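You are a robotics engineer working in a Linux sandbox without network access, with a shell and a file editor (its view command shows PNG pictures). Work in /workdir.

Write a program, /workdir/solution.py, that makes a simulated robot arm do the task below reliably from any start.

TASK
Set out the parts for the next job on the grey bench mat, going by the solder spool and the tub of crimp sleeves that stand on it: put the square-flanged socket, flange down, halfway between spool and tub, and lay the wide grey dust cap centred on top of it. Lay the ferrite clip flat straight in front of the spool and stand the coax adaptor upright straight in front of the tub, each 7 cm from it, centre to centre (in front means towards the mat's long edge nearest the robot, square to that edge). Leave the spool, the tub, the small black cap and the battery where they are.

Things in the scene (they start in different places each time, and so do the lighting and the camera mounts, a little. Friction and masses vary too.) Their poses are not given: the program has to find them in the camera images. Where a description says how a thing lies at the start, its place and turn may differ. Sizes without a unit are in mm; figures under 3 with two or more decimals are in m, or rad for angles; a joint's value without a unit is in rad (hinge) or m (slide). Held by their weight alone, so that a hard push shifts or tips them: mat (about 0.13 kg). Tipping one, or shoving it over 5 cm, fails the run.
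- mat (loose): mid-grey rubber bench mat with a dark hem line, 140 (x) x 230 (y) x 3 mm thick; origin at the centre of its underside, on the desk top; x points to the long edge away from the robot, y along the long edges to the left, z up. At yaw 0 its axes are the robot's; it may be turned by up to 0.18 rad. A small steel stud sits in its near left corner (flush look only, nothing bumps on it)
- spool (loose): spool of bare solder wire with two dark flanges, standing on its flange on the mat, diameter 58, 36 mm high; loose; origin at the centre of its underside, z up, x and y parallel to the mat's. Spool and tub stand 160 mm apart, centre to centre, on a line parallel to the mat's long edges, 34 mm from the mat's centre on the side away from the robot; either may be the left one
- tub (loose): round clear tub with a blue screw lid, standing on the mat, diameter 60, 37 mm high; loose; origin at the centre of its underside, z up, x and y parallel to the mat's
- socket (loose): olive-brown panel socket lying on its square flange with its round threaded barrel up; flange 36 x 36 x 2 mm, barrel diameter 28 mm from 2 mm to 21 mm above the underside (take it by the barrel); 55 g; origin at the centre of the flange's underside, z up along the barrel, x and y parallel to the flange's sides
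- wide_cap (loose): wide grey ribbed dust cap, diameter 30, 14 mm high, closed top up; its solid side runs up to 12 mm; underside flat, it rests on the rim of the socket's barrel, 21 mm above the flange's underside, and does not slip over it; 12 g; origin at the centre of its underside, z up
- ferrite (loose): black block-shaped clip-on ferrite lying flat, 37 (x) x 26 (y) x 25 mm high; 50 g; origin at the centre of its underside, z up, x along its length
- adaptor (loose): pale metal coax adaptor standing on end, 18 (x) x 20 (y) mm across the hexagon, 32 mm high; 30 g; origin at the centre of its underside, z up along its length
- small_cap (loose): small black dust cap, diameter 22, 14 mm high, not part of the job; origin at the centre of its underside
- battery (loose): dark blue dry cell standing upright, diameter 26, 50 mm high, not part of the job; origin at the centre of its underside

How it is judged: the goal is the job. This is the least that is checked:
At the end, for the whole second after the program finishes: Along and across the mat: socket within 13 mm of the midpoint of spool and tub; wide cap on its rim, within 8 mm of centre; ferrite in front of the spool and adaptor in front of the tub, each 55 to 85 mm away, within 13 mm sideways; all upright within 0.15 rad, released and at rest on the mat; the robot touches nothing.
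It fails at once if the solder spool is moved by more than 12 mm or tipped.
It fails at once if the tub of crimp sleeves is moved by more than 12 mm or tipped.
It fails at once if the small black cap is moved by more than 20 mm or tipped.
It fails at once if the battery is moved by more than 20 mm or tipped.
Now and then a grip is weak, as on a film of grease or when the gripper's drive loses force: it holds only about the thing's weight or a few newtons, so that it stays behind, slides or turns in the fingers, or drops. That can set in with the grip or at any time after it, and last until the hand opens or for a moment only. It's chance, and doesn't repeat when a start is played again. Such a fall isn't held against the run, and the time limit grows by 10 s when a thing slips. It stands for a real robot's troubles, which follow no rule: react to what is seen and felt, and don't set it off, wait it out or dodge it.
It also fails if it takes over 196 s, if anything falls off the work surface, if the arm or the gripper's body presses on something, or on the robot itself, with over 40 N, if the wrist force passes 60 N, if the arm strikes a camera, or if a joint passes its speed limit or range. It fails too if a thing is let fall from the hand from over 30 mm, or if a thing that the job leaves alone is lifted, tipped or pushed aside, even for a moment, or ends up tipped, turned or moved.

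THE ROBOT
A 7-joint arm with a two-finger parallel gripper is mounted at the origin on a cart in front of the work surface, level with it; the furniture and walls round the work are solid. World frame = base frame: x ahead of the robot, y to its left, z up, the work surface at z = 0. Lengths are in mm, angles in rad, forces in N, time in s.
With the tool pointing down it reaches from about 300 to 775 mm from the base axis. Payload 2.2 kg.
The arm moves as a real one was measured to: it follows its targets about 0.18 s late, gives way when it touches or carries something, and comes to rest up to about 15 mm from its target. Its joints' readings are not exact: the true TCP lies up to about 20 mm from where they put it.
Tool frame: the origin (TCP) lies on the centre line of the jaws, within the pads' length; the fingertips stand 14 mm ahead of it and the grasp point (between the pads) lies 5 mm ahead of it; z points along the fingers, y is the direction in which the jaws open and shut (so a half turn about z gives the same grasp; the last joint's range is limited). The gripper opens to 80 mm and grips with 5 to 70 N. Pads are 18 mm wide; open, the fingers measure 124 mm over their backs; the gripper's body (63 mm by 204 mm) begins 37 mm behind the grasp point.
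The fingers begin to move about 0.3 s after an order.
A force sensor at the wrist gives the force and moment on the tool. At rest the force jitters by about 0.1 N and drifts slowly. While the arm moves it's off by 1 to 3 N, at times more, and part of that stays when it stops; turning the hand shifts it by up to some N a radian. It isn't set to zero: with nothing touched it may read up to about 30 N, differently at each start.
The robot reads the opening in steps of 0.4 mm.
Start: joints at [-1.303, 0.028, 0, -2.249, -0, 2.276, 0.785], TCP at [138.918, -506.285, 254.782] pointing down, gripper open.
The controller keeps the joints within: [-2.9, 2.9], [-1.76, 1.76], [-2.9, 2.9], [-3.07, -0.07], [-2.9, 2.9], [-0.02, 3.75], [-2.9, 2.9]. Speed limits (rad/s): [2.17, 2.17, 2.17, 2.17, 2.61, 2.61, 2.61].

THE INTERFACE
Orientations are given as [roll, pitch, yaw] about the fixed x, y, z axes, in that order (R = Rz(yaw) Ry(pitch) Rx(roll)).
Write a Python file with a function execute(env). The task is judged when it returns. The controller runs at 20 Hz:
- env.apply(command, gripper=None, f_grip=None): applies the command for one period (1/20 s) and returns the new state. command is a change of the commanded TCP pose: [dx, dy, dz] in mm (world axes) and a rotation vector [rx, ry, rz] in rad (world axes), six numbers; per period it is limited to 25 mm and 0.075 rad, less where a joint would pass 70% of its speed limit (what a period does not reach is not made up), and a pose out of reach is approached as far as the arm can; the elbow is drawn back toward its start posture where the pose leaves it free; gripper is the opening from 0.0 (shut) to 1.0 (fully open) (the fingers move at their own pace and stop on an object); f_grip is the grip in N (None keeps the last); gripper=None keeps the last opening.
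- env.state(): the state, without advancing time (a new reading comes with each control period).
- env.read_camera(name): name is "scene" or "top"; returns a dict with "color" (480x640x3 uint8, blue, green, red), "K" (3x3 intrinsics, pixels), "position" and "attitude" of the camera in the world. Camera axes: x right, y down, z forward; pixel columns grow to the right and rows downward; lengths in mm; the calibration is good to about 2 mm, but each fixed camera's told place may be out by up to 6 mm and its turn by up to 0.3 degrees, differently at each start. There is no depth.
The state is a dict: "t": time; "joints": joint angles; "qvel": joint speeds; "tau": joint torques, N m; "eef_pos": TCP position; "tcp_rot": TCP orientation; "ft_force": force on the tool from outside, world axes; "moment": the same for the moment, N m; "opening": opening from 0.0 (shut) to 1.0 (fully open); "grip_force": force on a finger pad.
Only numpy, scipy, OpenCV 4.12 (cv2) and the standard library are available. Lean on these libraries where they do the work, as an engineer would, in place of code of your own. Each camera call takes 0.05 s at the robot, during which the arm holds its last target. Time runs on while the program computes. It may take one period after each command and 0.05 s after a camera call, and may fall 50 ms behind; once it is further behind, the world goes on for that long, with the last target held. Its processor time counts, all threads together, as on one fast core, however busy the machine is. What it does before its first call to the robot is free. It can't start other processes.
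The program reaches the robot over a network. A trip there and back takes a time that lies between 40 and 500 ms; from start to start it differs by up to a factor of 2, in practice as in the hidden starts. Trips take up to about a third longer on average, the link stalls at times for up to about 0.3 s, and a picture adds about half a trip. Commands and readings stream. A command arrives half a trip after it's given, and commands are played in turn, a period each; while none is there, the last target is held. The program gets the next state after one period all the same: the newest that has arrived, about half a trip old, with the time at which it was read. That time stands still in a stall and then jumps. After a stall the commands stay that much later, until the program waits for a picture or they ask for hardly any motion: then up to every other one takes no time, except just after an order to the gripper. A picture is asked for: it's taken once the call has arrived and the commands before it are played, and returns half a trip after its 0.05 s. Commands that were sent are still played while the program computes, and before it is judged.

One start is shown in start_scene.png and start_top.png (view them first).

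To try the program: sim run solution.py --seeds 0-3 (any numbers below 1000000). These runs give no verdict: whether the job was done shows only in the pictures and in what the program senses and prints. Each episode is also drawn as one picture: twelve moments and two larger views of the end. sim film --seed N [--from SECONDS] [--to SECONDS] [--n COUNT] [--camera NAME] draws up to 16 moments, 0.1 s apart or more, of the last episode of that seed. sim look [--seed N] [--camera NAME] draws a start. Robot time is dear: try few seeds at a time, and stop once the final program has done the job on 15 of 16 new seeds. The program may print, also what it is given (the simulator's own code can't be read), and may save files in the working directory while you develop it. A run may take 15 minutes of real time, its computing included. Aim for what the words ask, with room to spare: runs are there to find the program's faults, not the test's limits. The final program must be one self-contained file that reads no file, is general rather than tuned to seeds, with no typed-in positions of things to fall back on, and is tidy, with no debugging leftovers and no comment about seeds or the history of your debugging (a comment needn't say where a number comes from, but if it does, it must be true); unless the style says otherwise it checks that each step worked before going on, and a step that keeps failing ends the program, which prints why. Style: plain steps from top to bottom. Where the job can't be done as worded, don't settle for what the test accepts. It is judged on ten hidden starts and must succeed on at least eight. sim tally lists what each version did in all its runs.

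View /workdir/start_scene.png

View /workdir/start_top.png

```bash
cd /workdir; ls -la; sim --help; sim run --help; sim look --help; sim film --help; nproc; python3 -V
```

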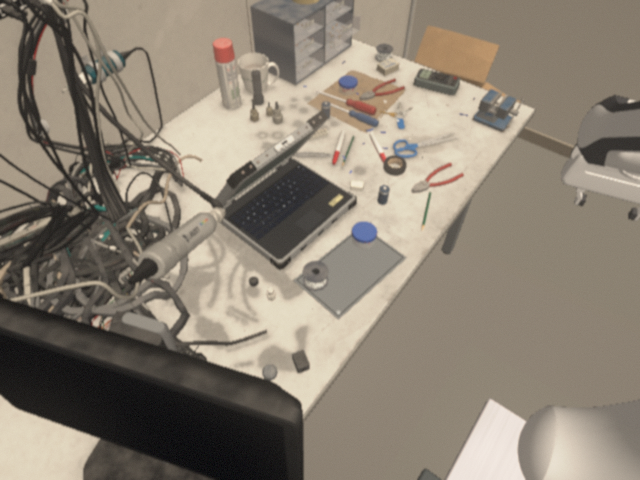

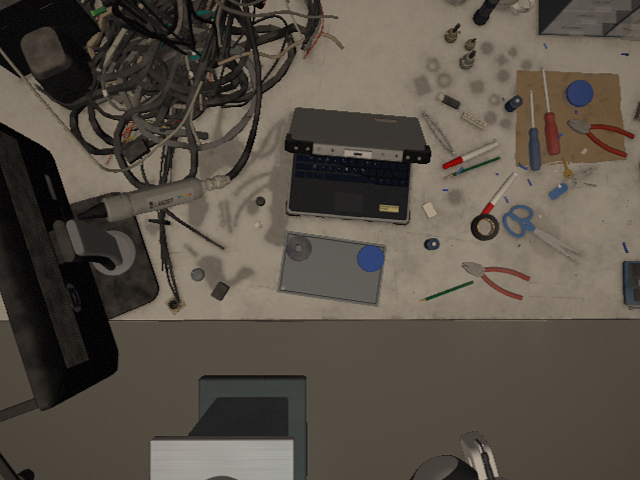

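```text
total 904
drwxr-xr-x  3 agent agent   4096 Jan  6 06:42 .
drwxr-xr-x 23 root  root    4096 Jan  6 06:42 ..
drwxr-xr-x  2 agent agent   4096 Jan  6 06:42 pics
-rw-r--r--  1 agent agent 458462 Jan  1  1970 start_scene.png
-rw-r--r--  1 agent agent 452807 Jan  1  1970 start_top.png
usage: sim [-h] {run,look,film,tally} ...

positional arguments:
  {run,look,film,tally}

options:
  -h, --help            show this help message and exit
usage: sim run [-h] [--seeds SEEDS] [--film] program

positional arguments:
  program

options:
  -h, --help     show this help message and exit
  --seeds SEEDS
  --film
usage: sim look [-h] [--seed SEED] [--camera CAMERA]

options:
  -h, --help       show this help message and exit
  --seed SEED
  --camera CAMERA
usage: sim film [-h] [--seed SEED] [--from START] [--to STOP] [--n N]
                [--camera CAMERA]

options:
  -h, --help       show this help message and exit
  --seed SEED
  --from START
  --to STOP
  --n N
  --camera CAMERA
4
Python 3.13.15
```

```bash
cd /workdir; for s in 0 1 2; do sim look --seed $s --camera top; done; sim look --seed 0; ls pics; cat > cap.py <<'E'
import numpy as np, cv2, pickle, os, time
def execute(env):
    d={}
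    for n in ("top","scene"):
        d[n]=[env.read_camera(n) for _ in range(3)]
        c=d[n][0]; print(n,c["K"],c["position"],c["attitude"],c.keys())
    d["s"]=env.state(); print(d["s"])
    os.makedirs("caps",exist_ok=True)
    pickle.dump(d,open("caps/%d.pkl"%time.time_ns(),"wb"))
E
sim run cap.py --seeds 0-1; ls caps pics; sim tally
```

```text
picture: /workdir/pics/look_1.png
picture: /workdir/pics/look_2.png
picture: /workdir/pics/look_3.png
picture: /workdir/pics/look_4.png
look_1.png
look_2.png
look_3.png
look_4.png
seed 0: ran (4.33 s)
  peaks (forces smoothed over 0.04 s; joint_speed as a share of its limit): {'wrist_N': 0.1, 'joint_speed': 0.0}
  printed:
    top [[597.20408579   0.         317.00706382]
     [  0.         597.20408579 238.66394876]
     [  0.           0.           1.        ]] [ 542.84532939 -201.22136492 1350.99187845] [-3.08711788e+00 -1.46386348e-03 -1.56810654e+00] dict_keys(['color', 'K', 'position', 'attitude'])
    scene [[485.56562      0.         315.52926584]
     [  0.         485.56562    238.94663745]
     [  0.           0.           1.        ]] [201.49867445 289.15047699 893.37473735] [-2.49664081  0.01585274 -2.53406333] dict_keys(['color', 'K', 'position', 'attitude'])
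    {'t': 2.8833, 'joints': array([-1.30308820e+00,  2.64566900e-02,  9.47880833e-05, -2.24823434e+00,
            1.52260469e-05,  2.27622463e+00,  7.85454472e-01]), 'qvel': array([-1.90567907e-04,  7.64044150e-04,  1.19098354e-03,  6.48813502e-04,
            4.53146652e-04, -9.70134673e-06,  4.61198200e-04]), 'tau': array([ 2.66804995e-02, -2.90504090e+01,  5.14958077e-02,  2.05468388e+01,
            4.99488376e-01,  2.19013835e+00,  1.64001653e-01]), 'eef_pos': array([ 138.9957746 , -506.54868502,  255.61261304]), 'tcp_rot': array([-3.14157845e+00, -1.53360198e-03, -1.30306079e+00]), 'ft_force': array([ 2.63750936,  4.43708051, -7.64791385]), 'moment': array([ 0.14358992, -0.01521205,  0.03654793]), 'grip_force': 0.0, 'opening': 1.0000869565217392}
seed 1: ran (4.61 s)
  peaks (forces smoothed over 0.04 s; joint_speed as a share of its limit): {'wrist_N': 0.1, 'joint_speed': 0.0}
  printed:
    top [[597.20408579   0.         317.00706382]
     [  0.         597.20408579 238.66394876]
     [  0.           0.           1.        ]] [ 542.62155963 -211.91195947 1346.50812601] [-3.11158926 -0.00594782 -1.59011109] dict_keys(['color', 'K', 'position', 'attitude'])
    scene [[485.56562      0.         315.52926584]
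     [  0.         485.56562    238.94663745]
     [  0.           0.           1.        ]] [217.66977752 307.53531462 896.04388094] [-2.49474728  0.00428835 -2.47218325] dict_keys(['color', 'K', 'position', 'attitude'])
    {'t': 3.1417, 'joints': array([-1.30303926e+00,  2.64368947e-02,  1.33711373e-04, -2.24817782e+00,
           -7.70477058e-07,  2.27624036e+00,  7.85457145e-01]), 'qvel': array([ 0.0004335 , -0.0009335 , -0.00165363,  0.0013762 , -0.00169836,
            0.00014106, -0.00129318]), 'tau': array([ -0.04886808, -28.98125563,   0.06443176,  20.53970376,
             0.479484  ,   2.22000594,   0.1458808 ]), 'eef_pos': array([ 139.04592708, -506.56277877,  255.64895388]), 'tcp_rot': array([-3.14158961e+00, -1.62563909e-03, -1.30296524e+00]), 'ft_force': array([ 0.53249205, -4.47557301, -1.90655292]), 'moment': array([0.00920578, 0.00052348, 0.0104142 ]), 'grip_force': 0.0, 'opening': 1.0000869565217392}
2 run
caps:
1799217811762470907.pkl
1799217812046537481.pkl

pics:
look_1.png
look_2.png
look_3.png
look_4.png
version 1, cap.py: 2 runs, on seeds 0-1; peak wrist force 0 N, highest fall 0 mm, largest shift of a thing to be left alone 0 mm
The program as it stands hasn't run.
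```

```bash
cd /workdir; sim run cap.py --seeds 2-9 >/dev/null; ls caps | wc -l; cat > v.py <<'E'
import numpy as np, cv2, pickle, glob
from scipy.spatial.transform import Rotation as Rot
def load(): return [pickle.load(open(f,'rb')) for f in sorted(glob.glob('caps/*.pkl'))]
def proj(c,P):
    R=Rot.from_euler('xyz',c['attitude']).as_matrix()
    q=(np.asarray(P,float)-c['position'])@R
    return (q@c['K'].T)[...,:2]/q[...,2:]
def ortho(c,img,z=0,x0=650,x1=300,y0=300,y1=-600,s=1.5):
    X,Y=np.meshgrid(np.arange(x0,x1,-1/s),np.arange(y0,y1,-1/s),indexing='ij')
    uv=proj(c,np.dstack([X,Y,X*0+z])).astype(np.float32)
    return cv2.remap(img,uv[...,0],uv[...,1],cv2.INTER_CUBIC)
if __name__=='__main__':
    D=load()
    for k in range(0,len(D),3):
        cv2.imwrite('o%d.png'%(k//3),np.vstack([ortho(d['top'][0],np.mean([c['color'] for c in d['top']],0).astype(np.uint8)) for d in D[k:k+3]]))
    d=D[0];print(np.std(d['top'][0]['color'].astype(float)-d['top'][1]['color'])/1.41,np.std(d['scene'][0]['color'].astype(float)-d['scene'][1]['color'])/1.41)
E
python3 v.py
```

View /workdir/o0.png

View /workdir/o1.png

View /workdir/o2.png

```text
10
1.4339154879058746 1.4637899358127031
```

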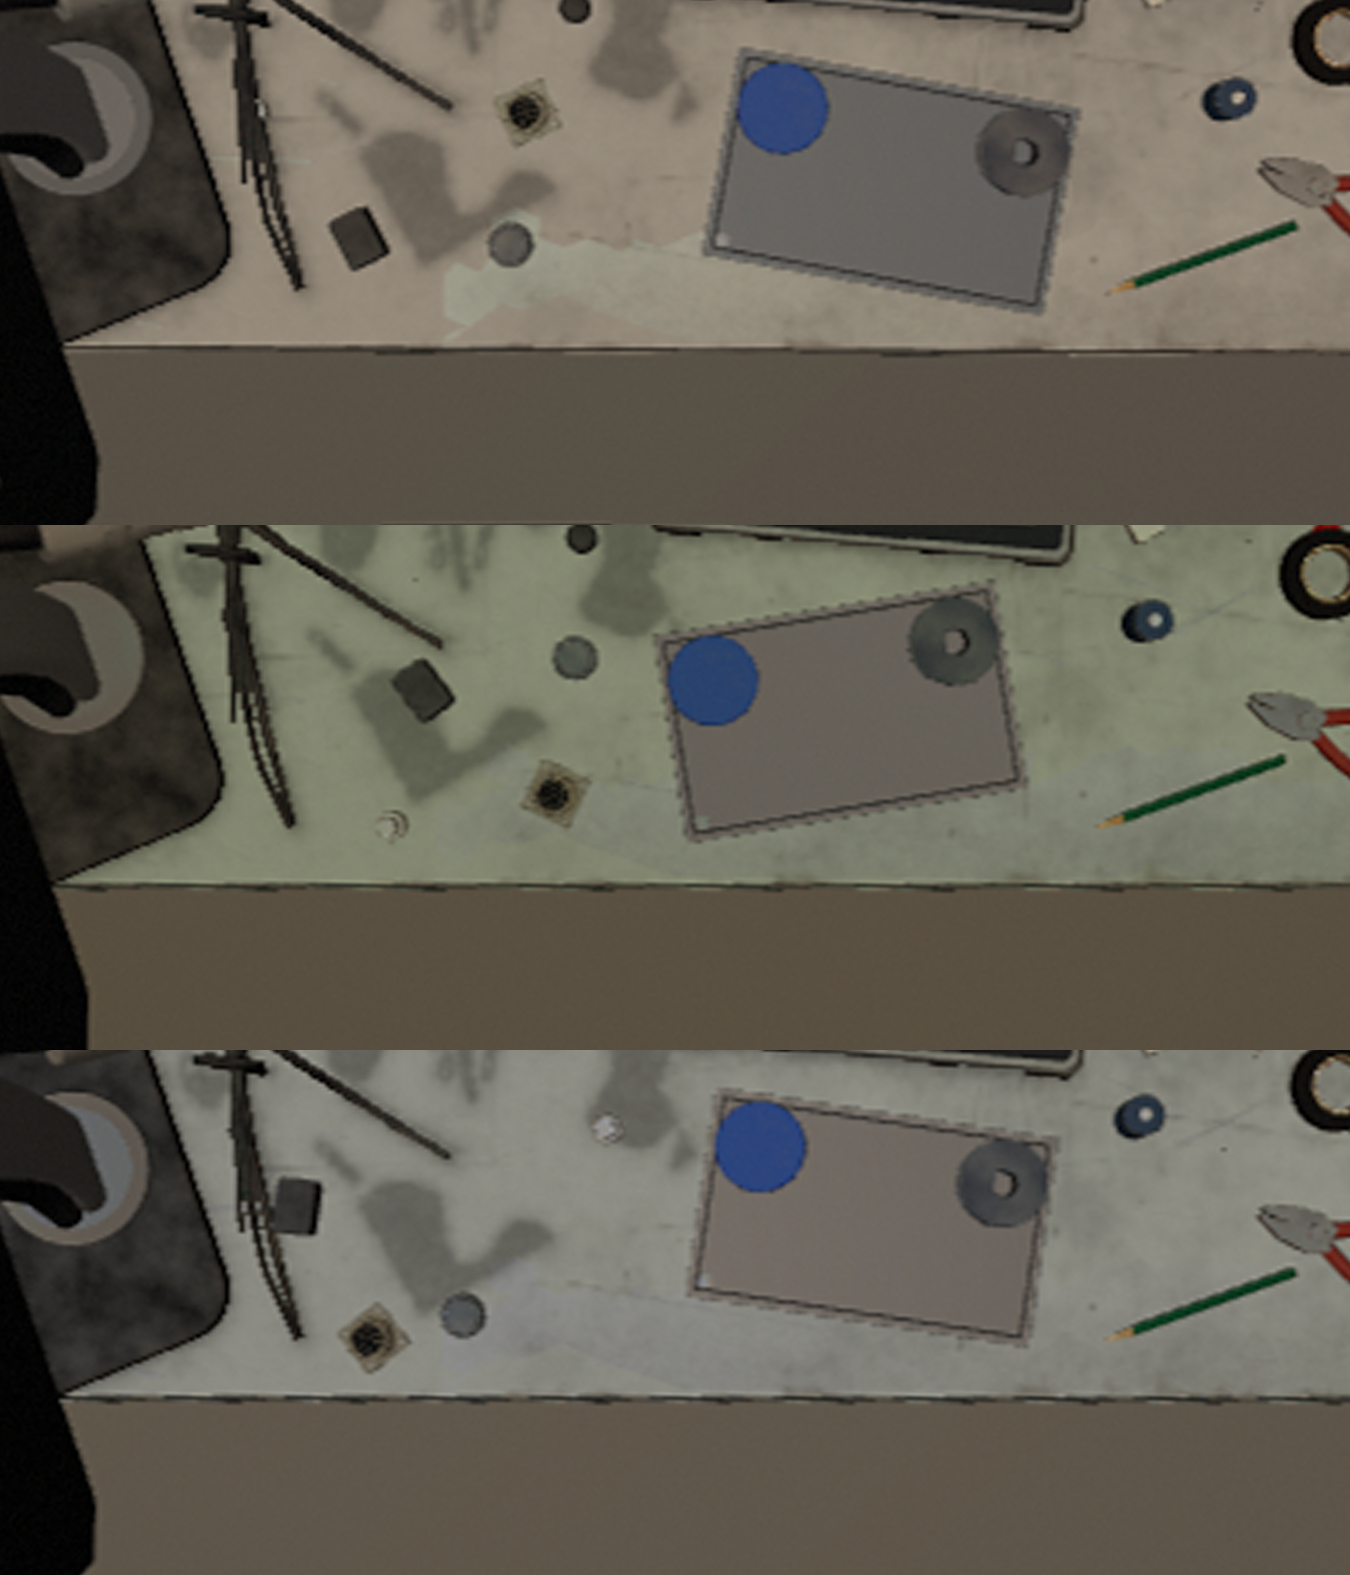

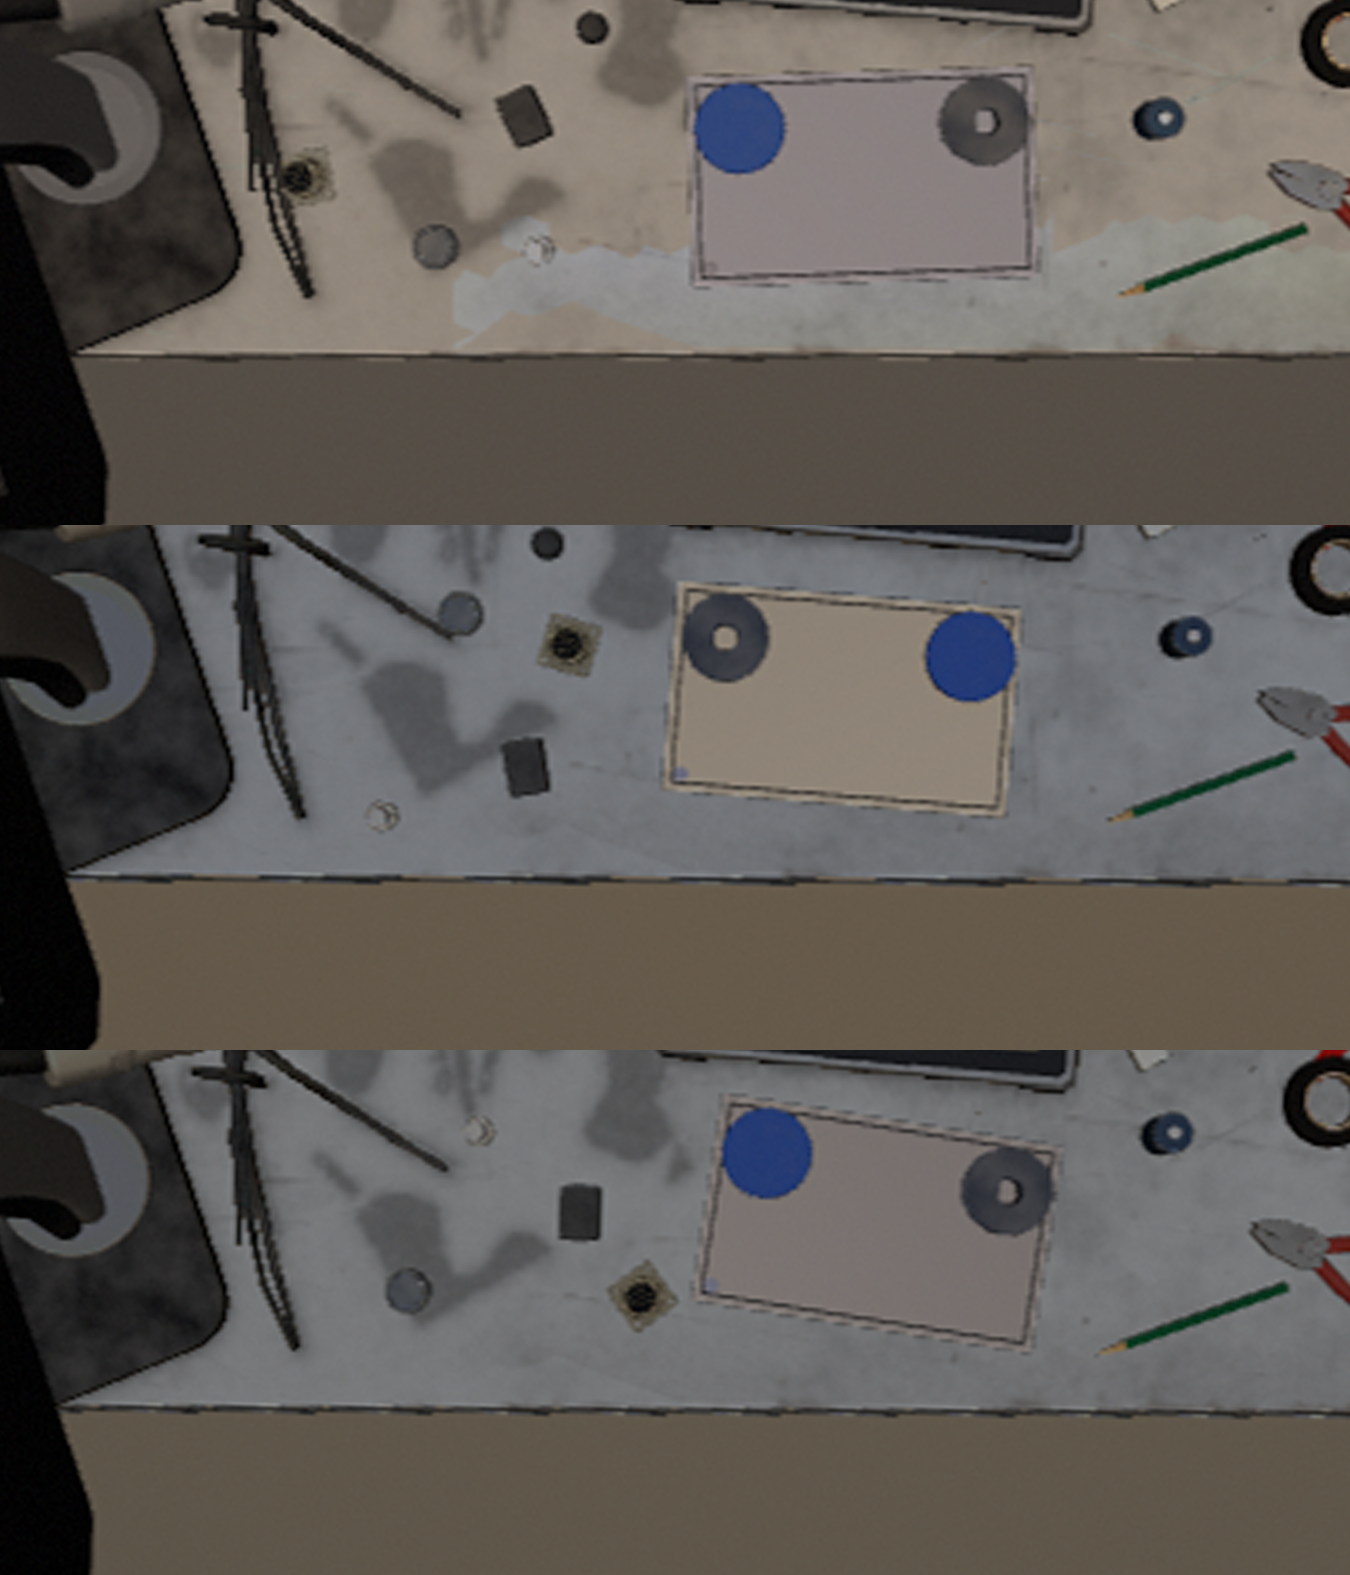

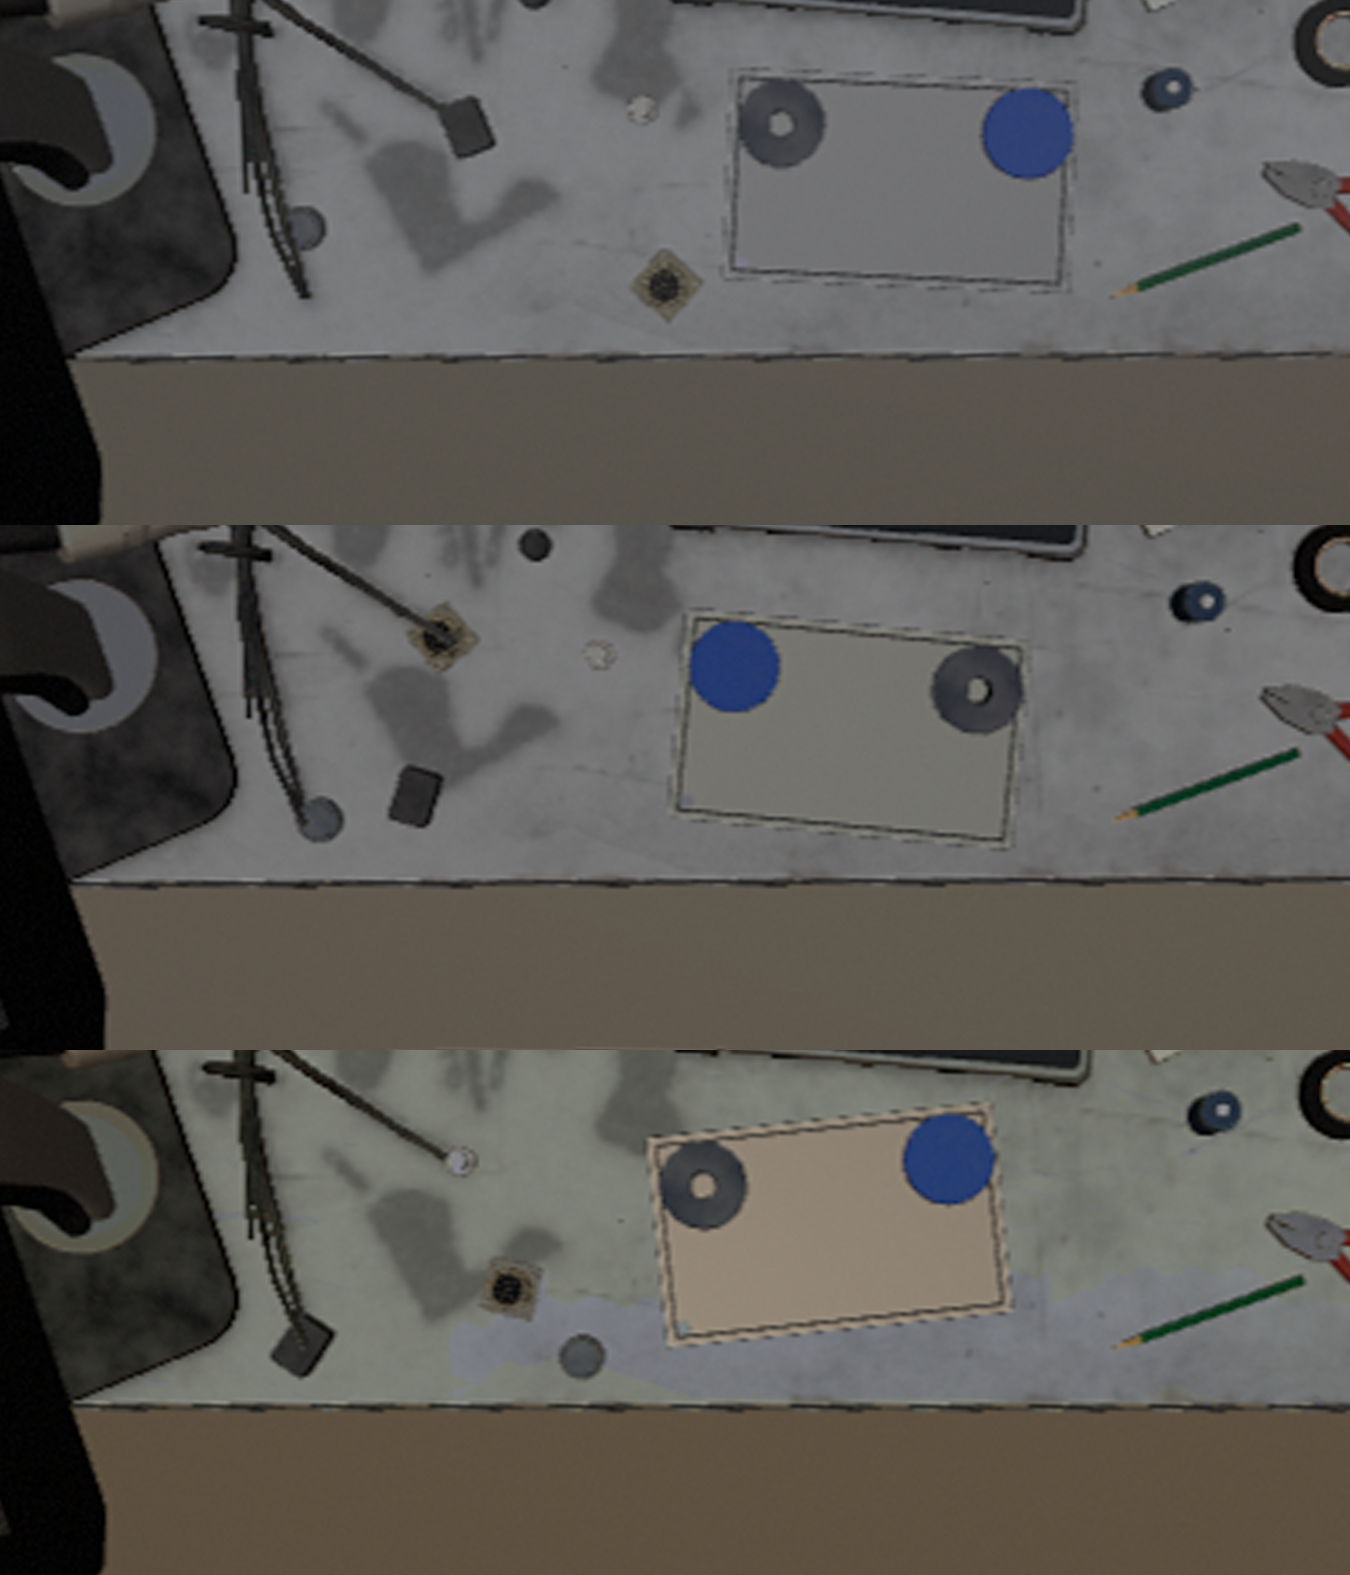

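```bash
cd /workdir; cat > v2.py <<'E'
from v import *
D=load()
ims=[]
for d in D:
    im=np.mean([c['color'] for c in d['scene']],0).astype(np.uint8)
    u,v=proj(d['scene'][0],[510,-100,0]).astype(int)
    ims.append(cv2.resize(im[v-85:v+95,u-110:u+110],None,fx=3,fy=3,interpolation=cv2.INTER_CUBIC))
cv2.imwrite('s0.png',np.vstack([np.hstack(ims[0:3]),np.hstack(ims[3:6])]))
cv2.imwrite('s1.png',np.vstack([np.hstack(ims[6:8]),np.hstack(ims[8:10])]))
for d in D: print(d['top'][0]['position'].round(),d['top'][0]['attitude'].round(3),d['scene'][0]['position'].round(),d['scene'][0]['attitude'].round(3),d['s']['t'])
E
python3 v2.py; sim film --seed 0 --n 2; sim look --seed 0 --camera foo
```

View /workdir/s0.png

View /workdir/s1.png

View /workdir/pics/look_4.png

```text
[ 543. -201. 1351.] [-3.087e+00 -1.000e-03 -1.568e+00] [201. 289. 893.] [-2.497  0.016 -2.534] 2.8833
[ 543. -212. 1347.] [-3.112 -0.006 -1.59 ] [218. 308. 896.] [-2.495  0.004 -2.472] 3.1417
[ 529. -219. 1375.] [-3.09   0.004 -1.6  ] [197. 289. 902.] [-2.498  0.    -2.487] 2.0
[ 544. -220. 1370.] [-3.104e+00  3.000e-03 -1.583e+00] [206. 301. 906.] [-2.5   -0.014 -2.464] 2.15
[ 518. -213. 1374.] [-3.077e+00 -3.000e-03 -1.591e+00] [207. 317. 896.] [-2.466  0.006 -2.476] 2.9167
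[ 545. -213. 1343.] [-3.084 -0.006 -1.603] [212. 312. 917.] [-2.498 -0.006 -2.493] 2.75
[ 526. -231. 1372.] [-3.092e+00  3.000e-03 -1.546e+00] [219. 318. 919.] [-2.49   0.016 -2.514] 2.2167
[ 543. -202. 1342.] [-3.107 -0.029 -1.585] [188. 296. 892.] [-2.461  0.008 -2.478] 3.0167
[ 518. -206. 1366.] [-3.074 -0.014 -1.599] [186. 306. 914.] [-2.468 -0.01  -2.442] 2.4333
[ 515. -218. 1373.] [-3.075  0.012 -1.56 ] [199. 321. 893.] [-2.461  0.005 -2.541] 2.9167
picture: /workdir/pics/part_0_0.png
refused: cameras: scene, top
```

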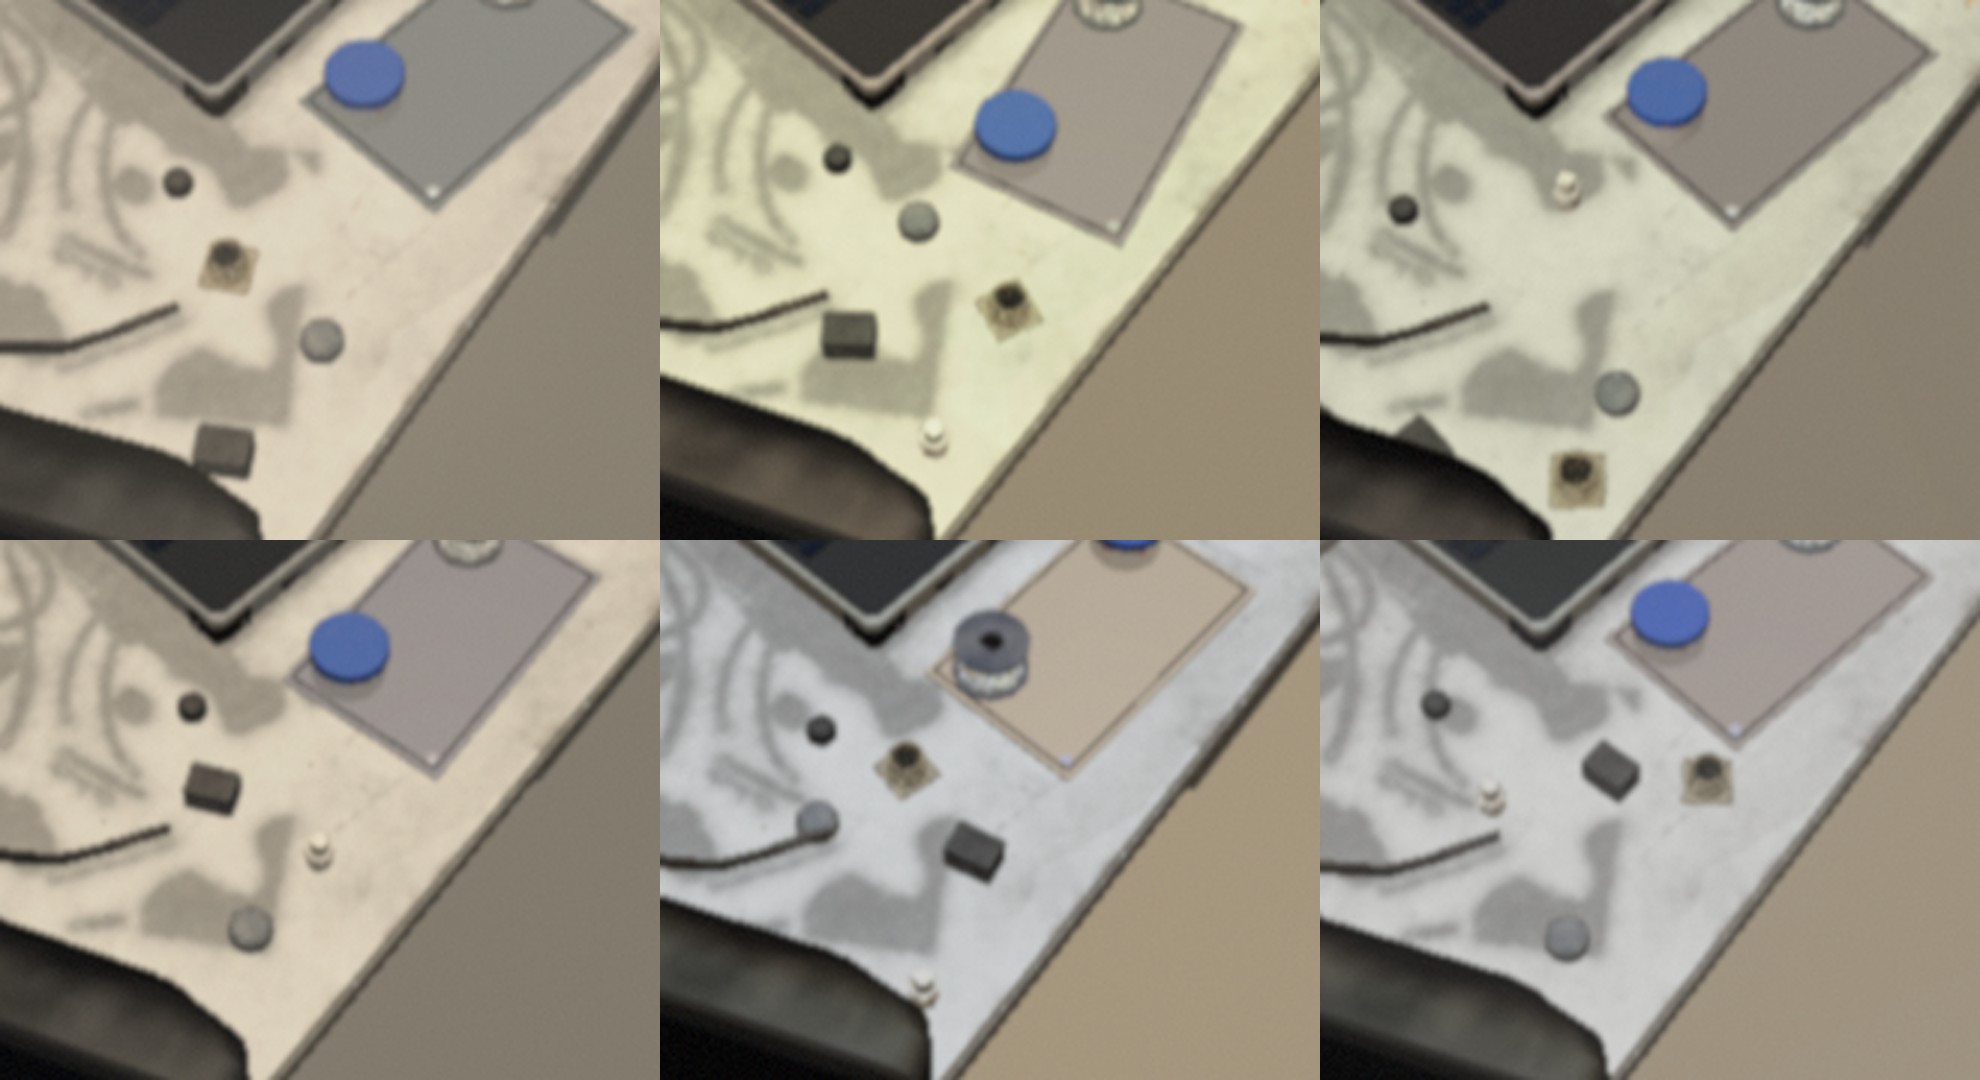

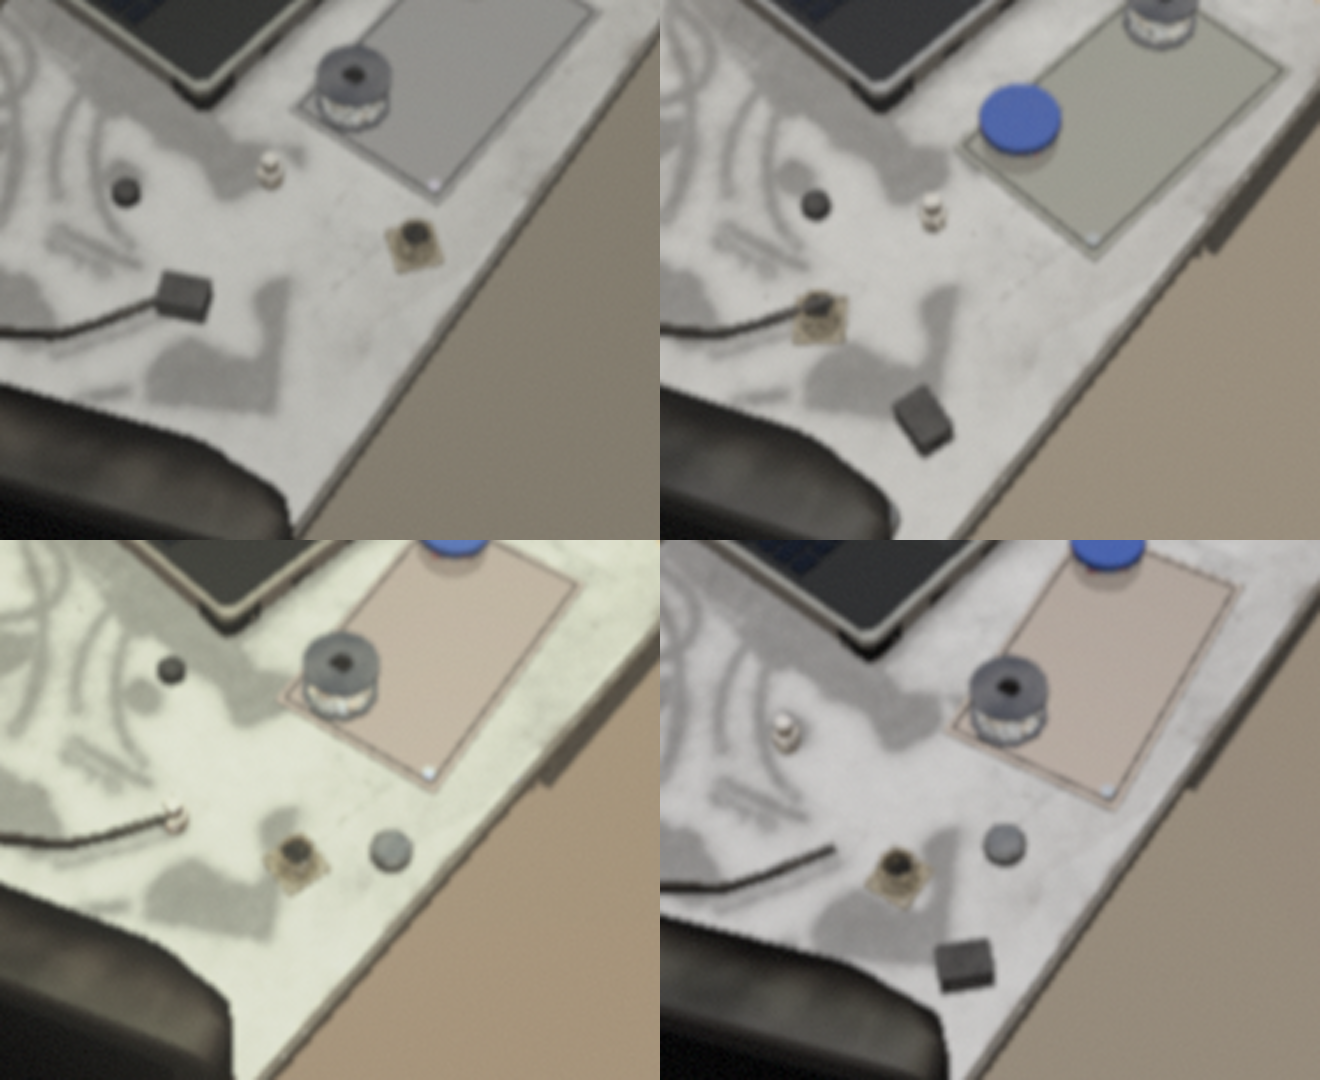

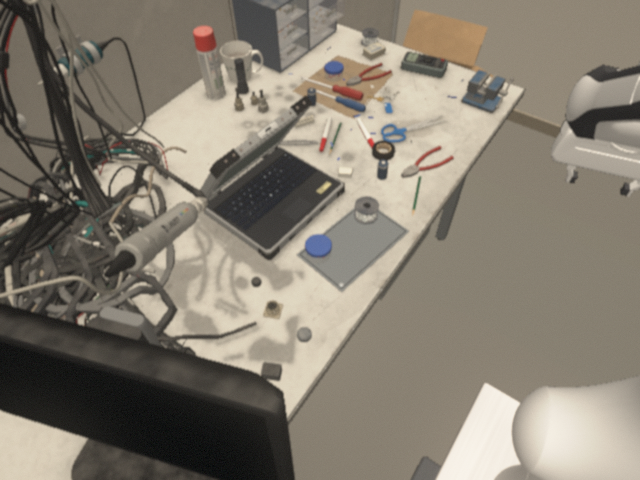

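```bash
cd /workdir; cat > v3.py <<'E'
from v import *
D=load();d=D[3]
for n in('top','scene'):
    im=np.mean([c['color'] for c in d[n]],0)
    im=(255*(im/255)**0.6).astype(np.uint8)
    cv2.imwrite(n+'_big.png',cv2.resize(im,None,fx=2.5,fy=2.5,interpolation=cv2.INTER_CUBIC))
E
python3 v3.py
```

View /workdir/top_big.png

View /workdir/scene_big.png

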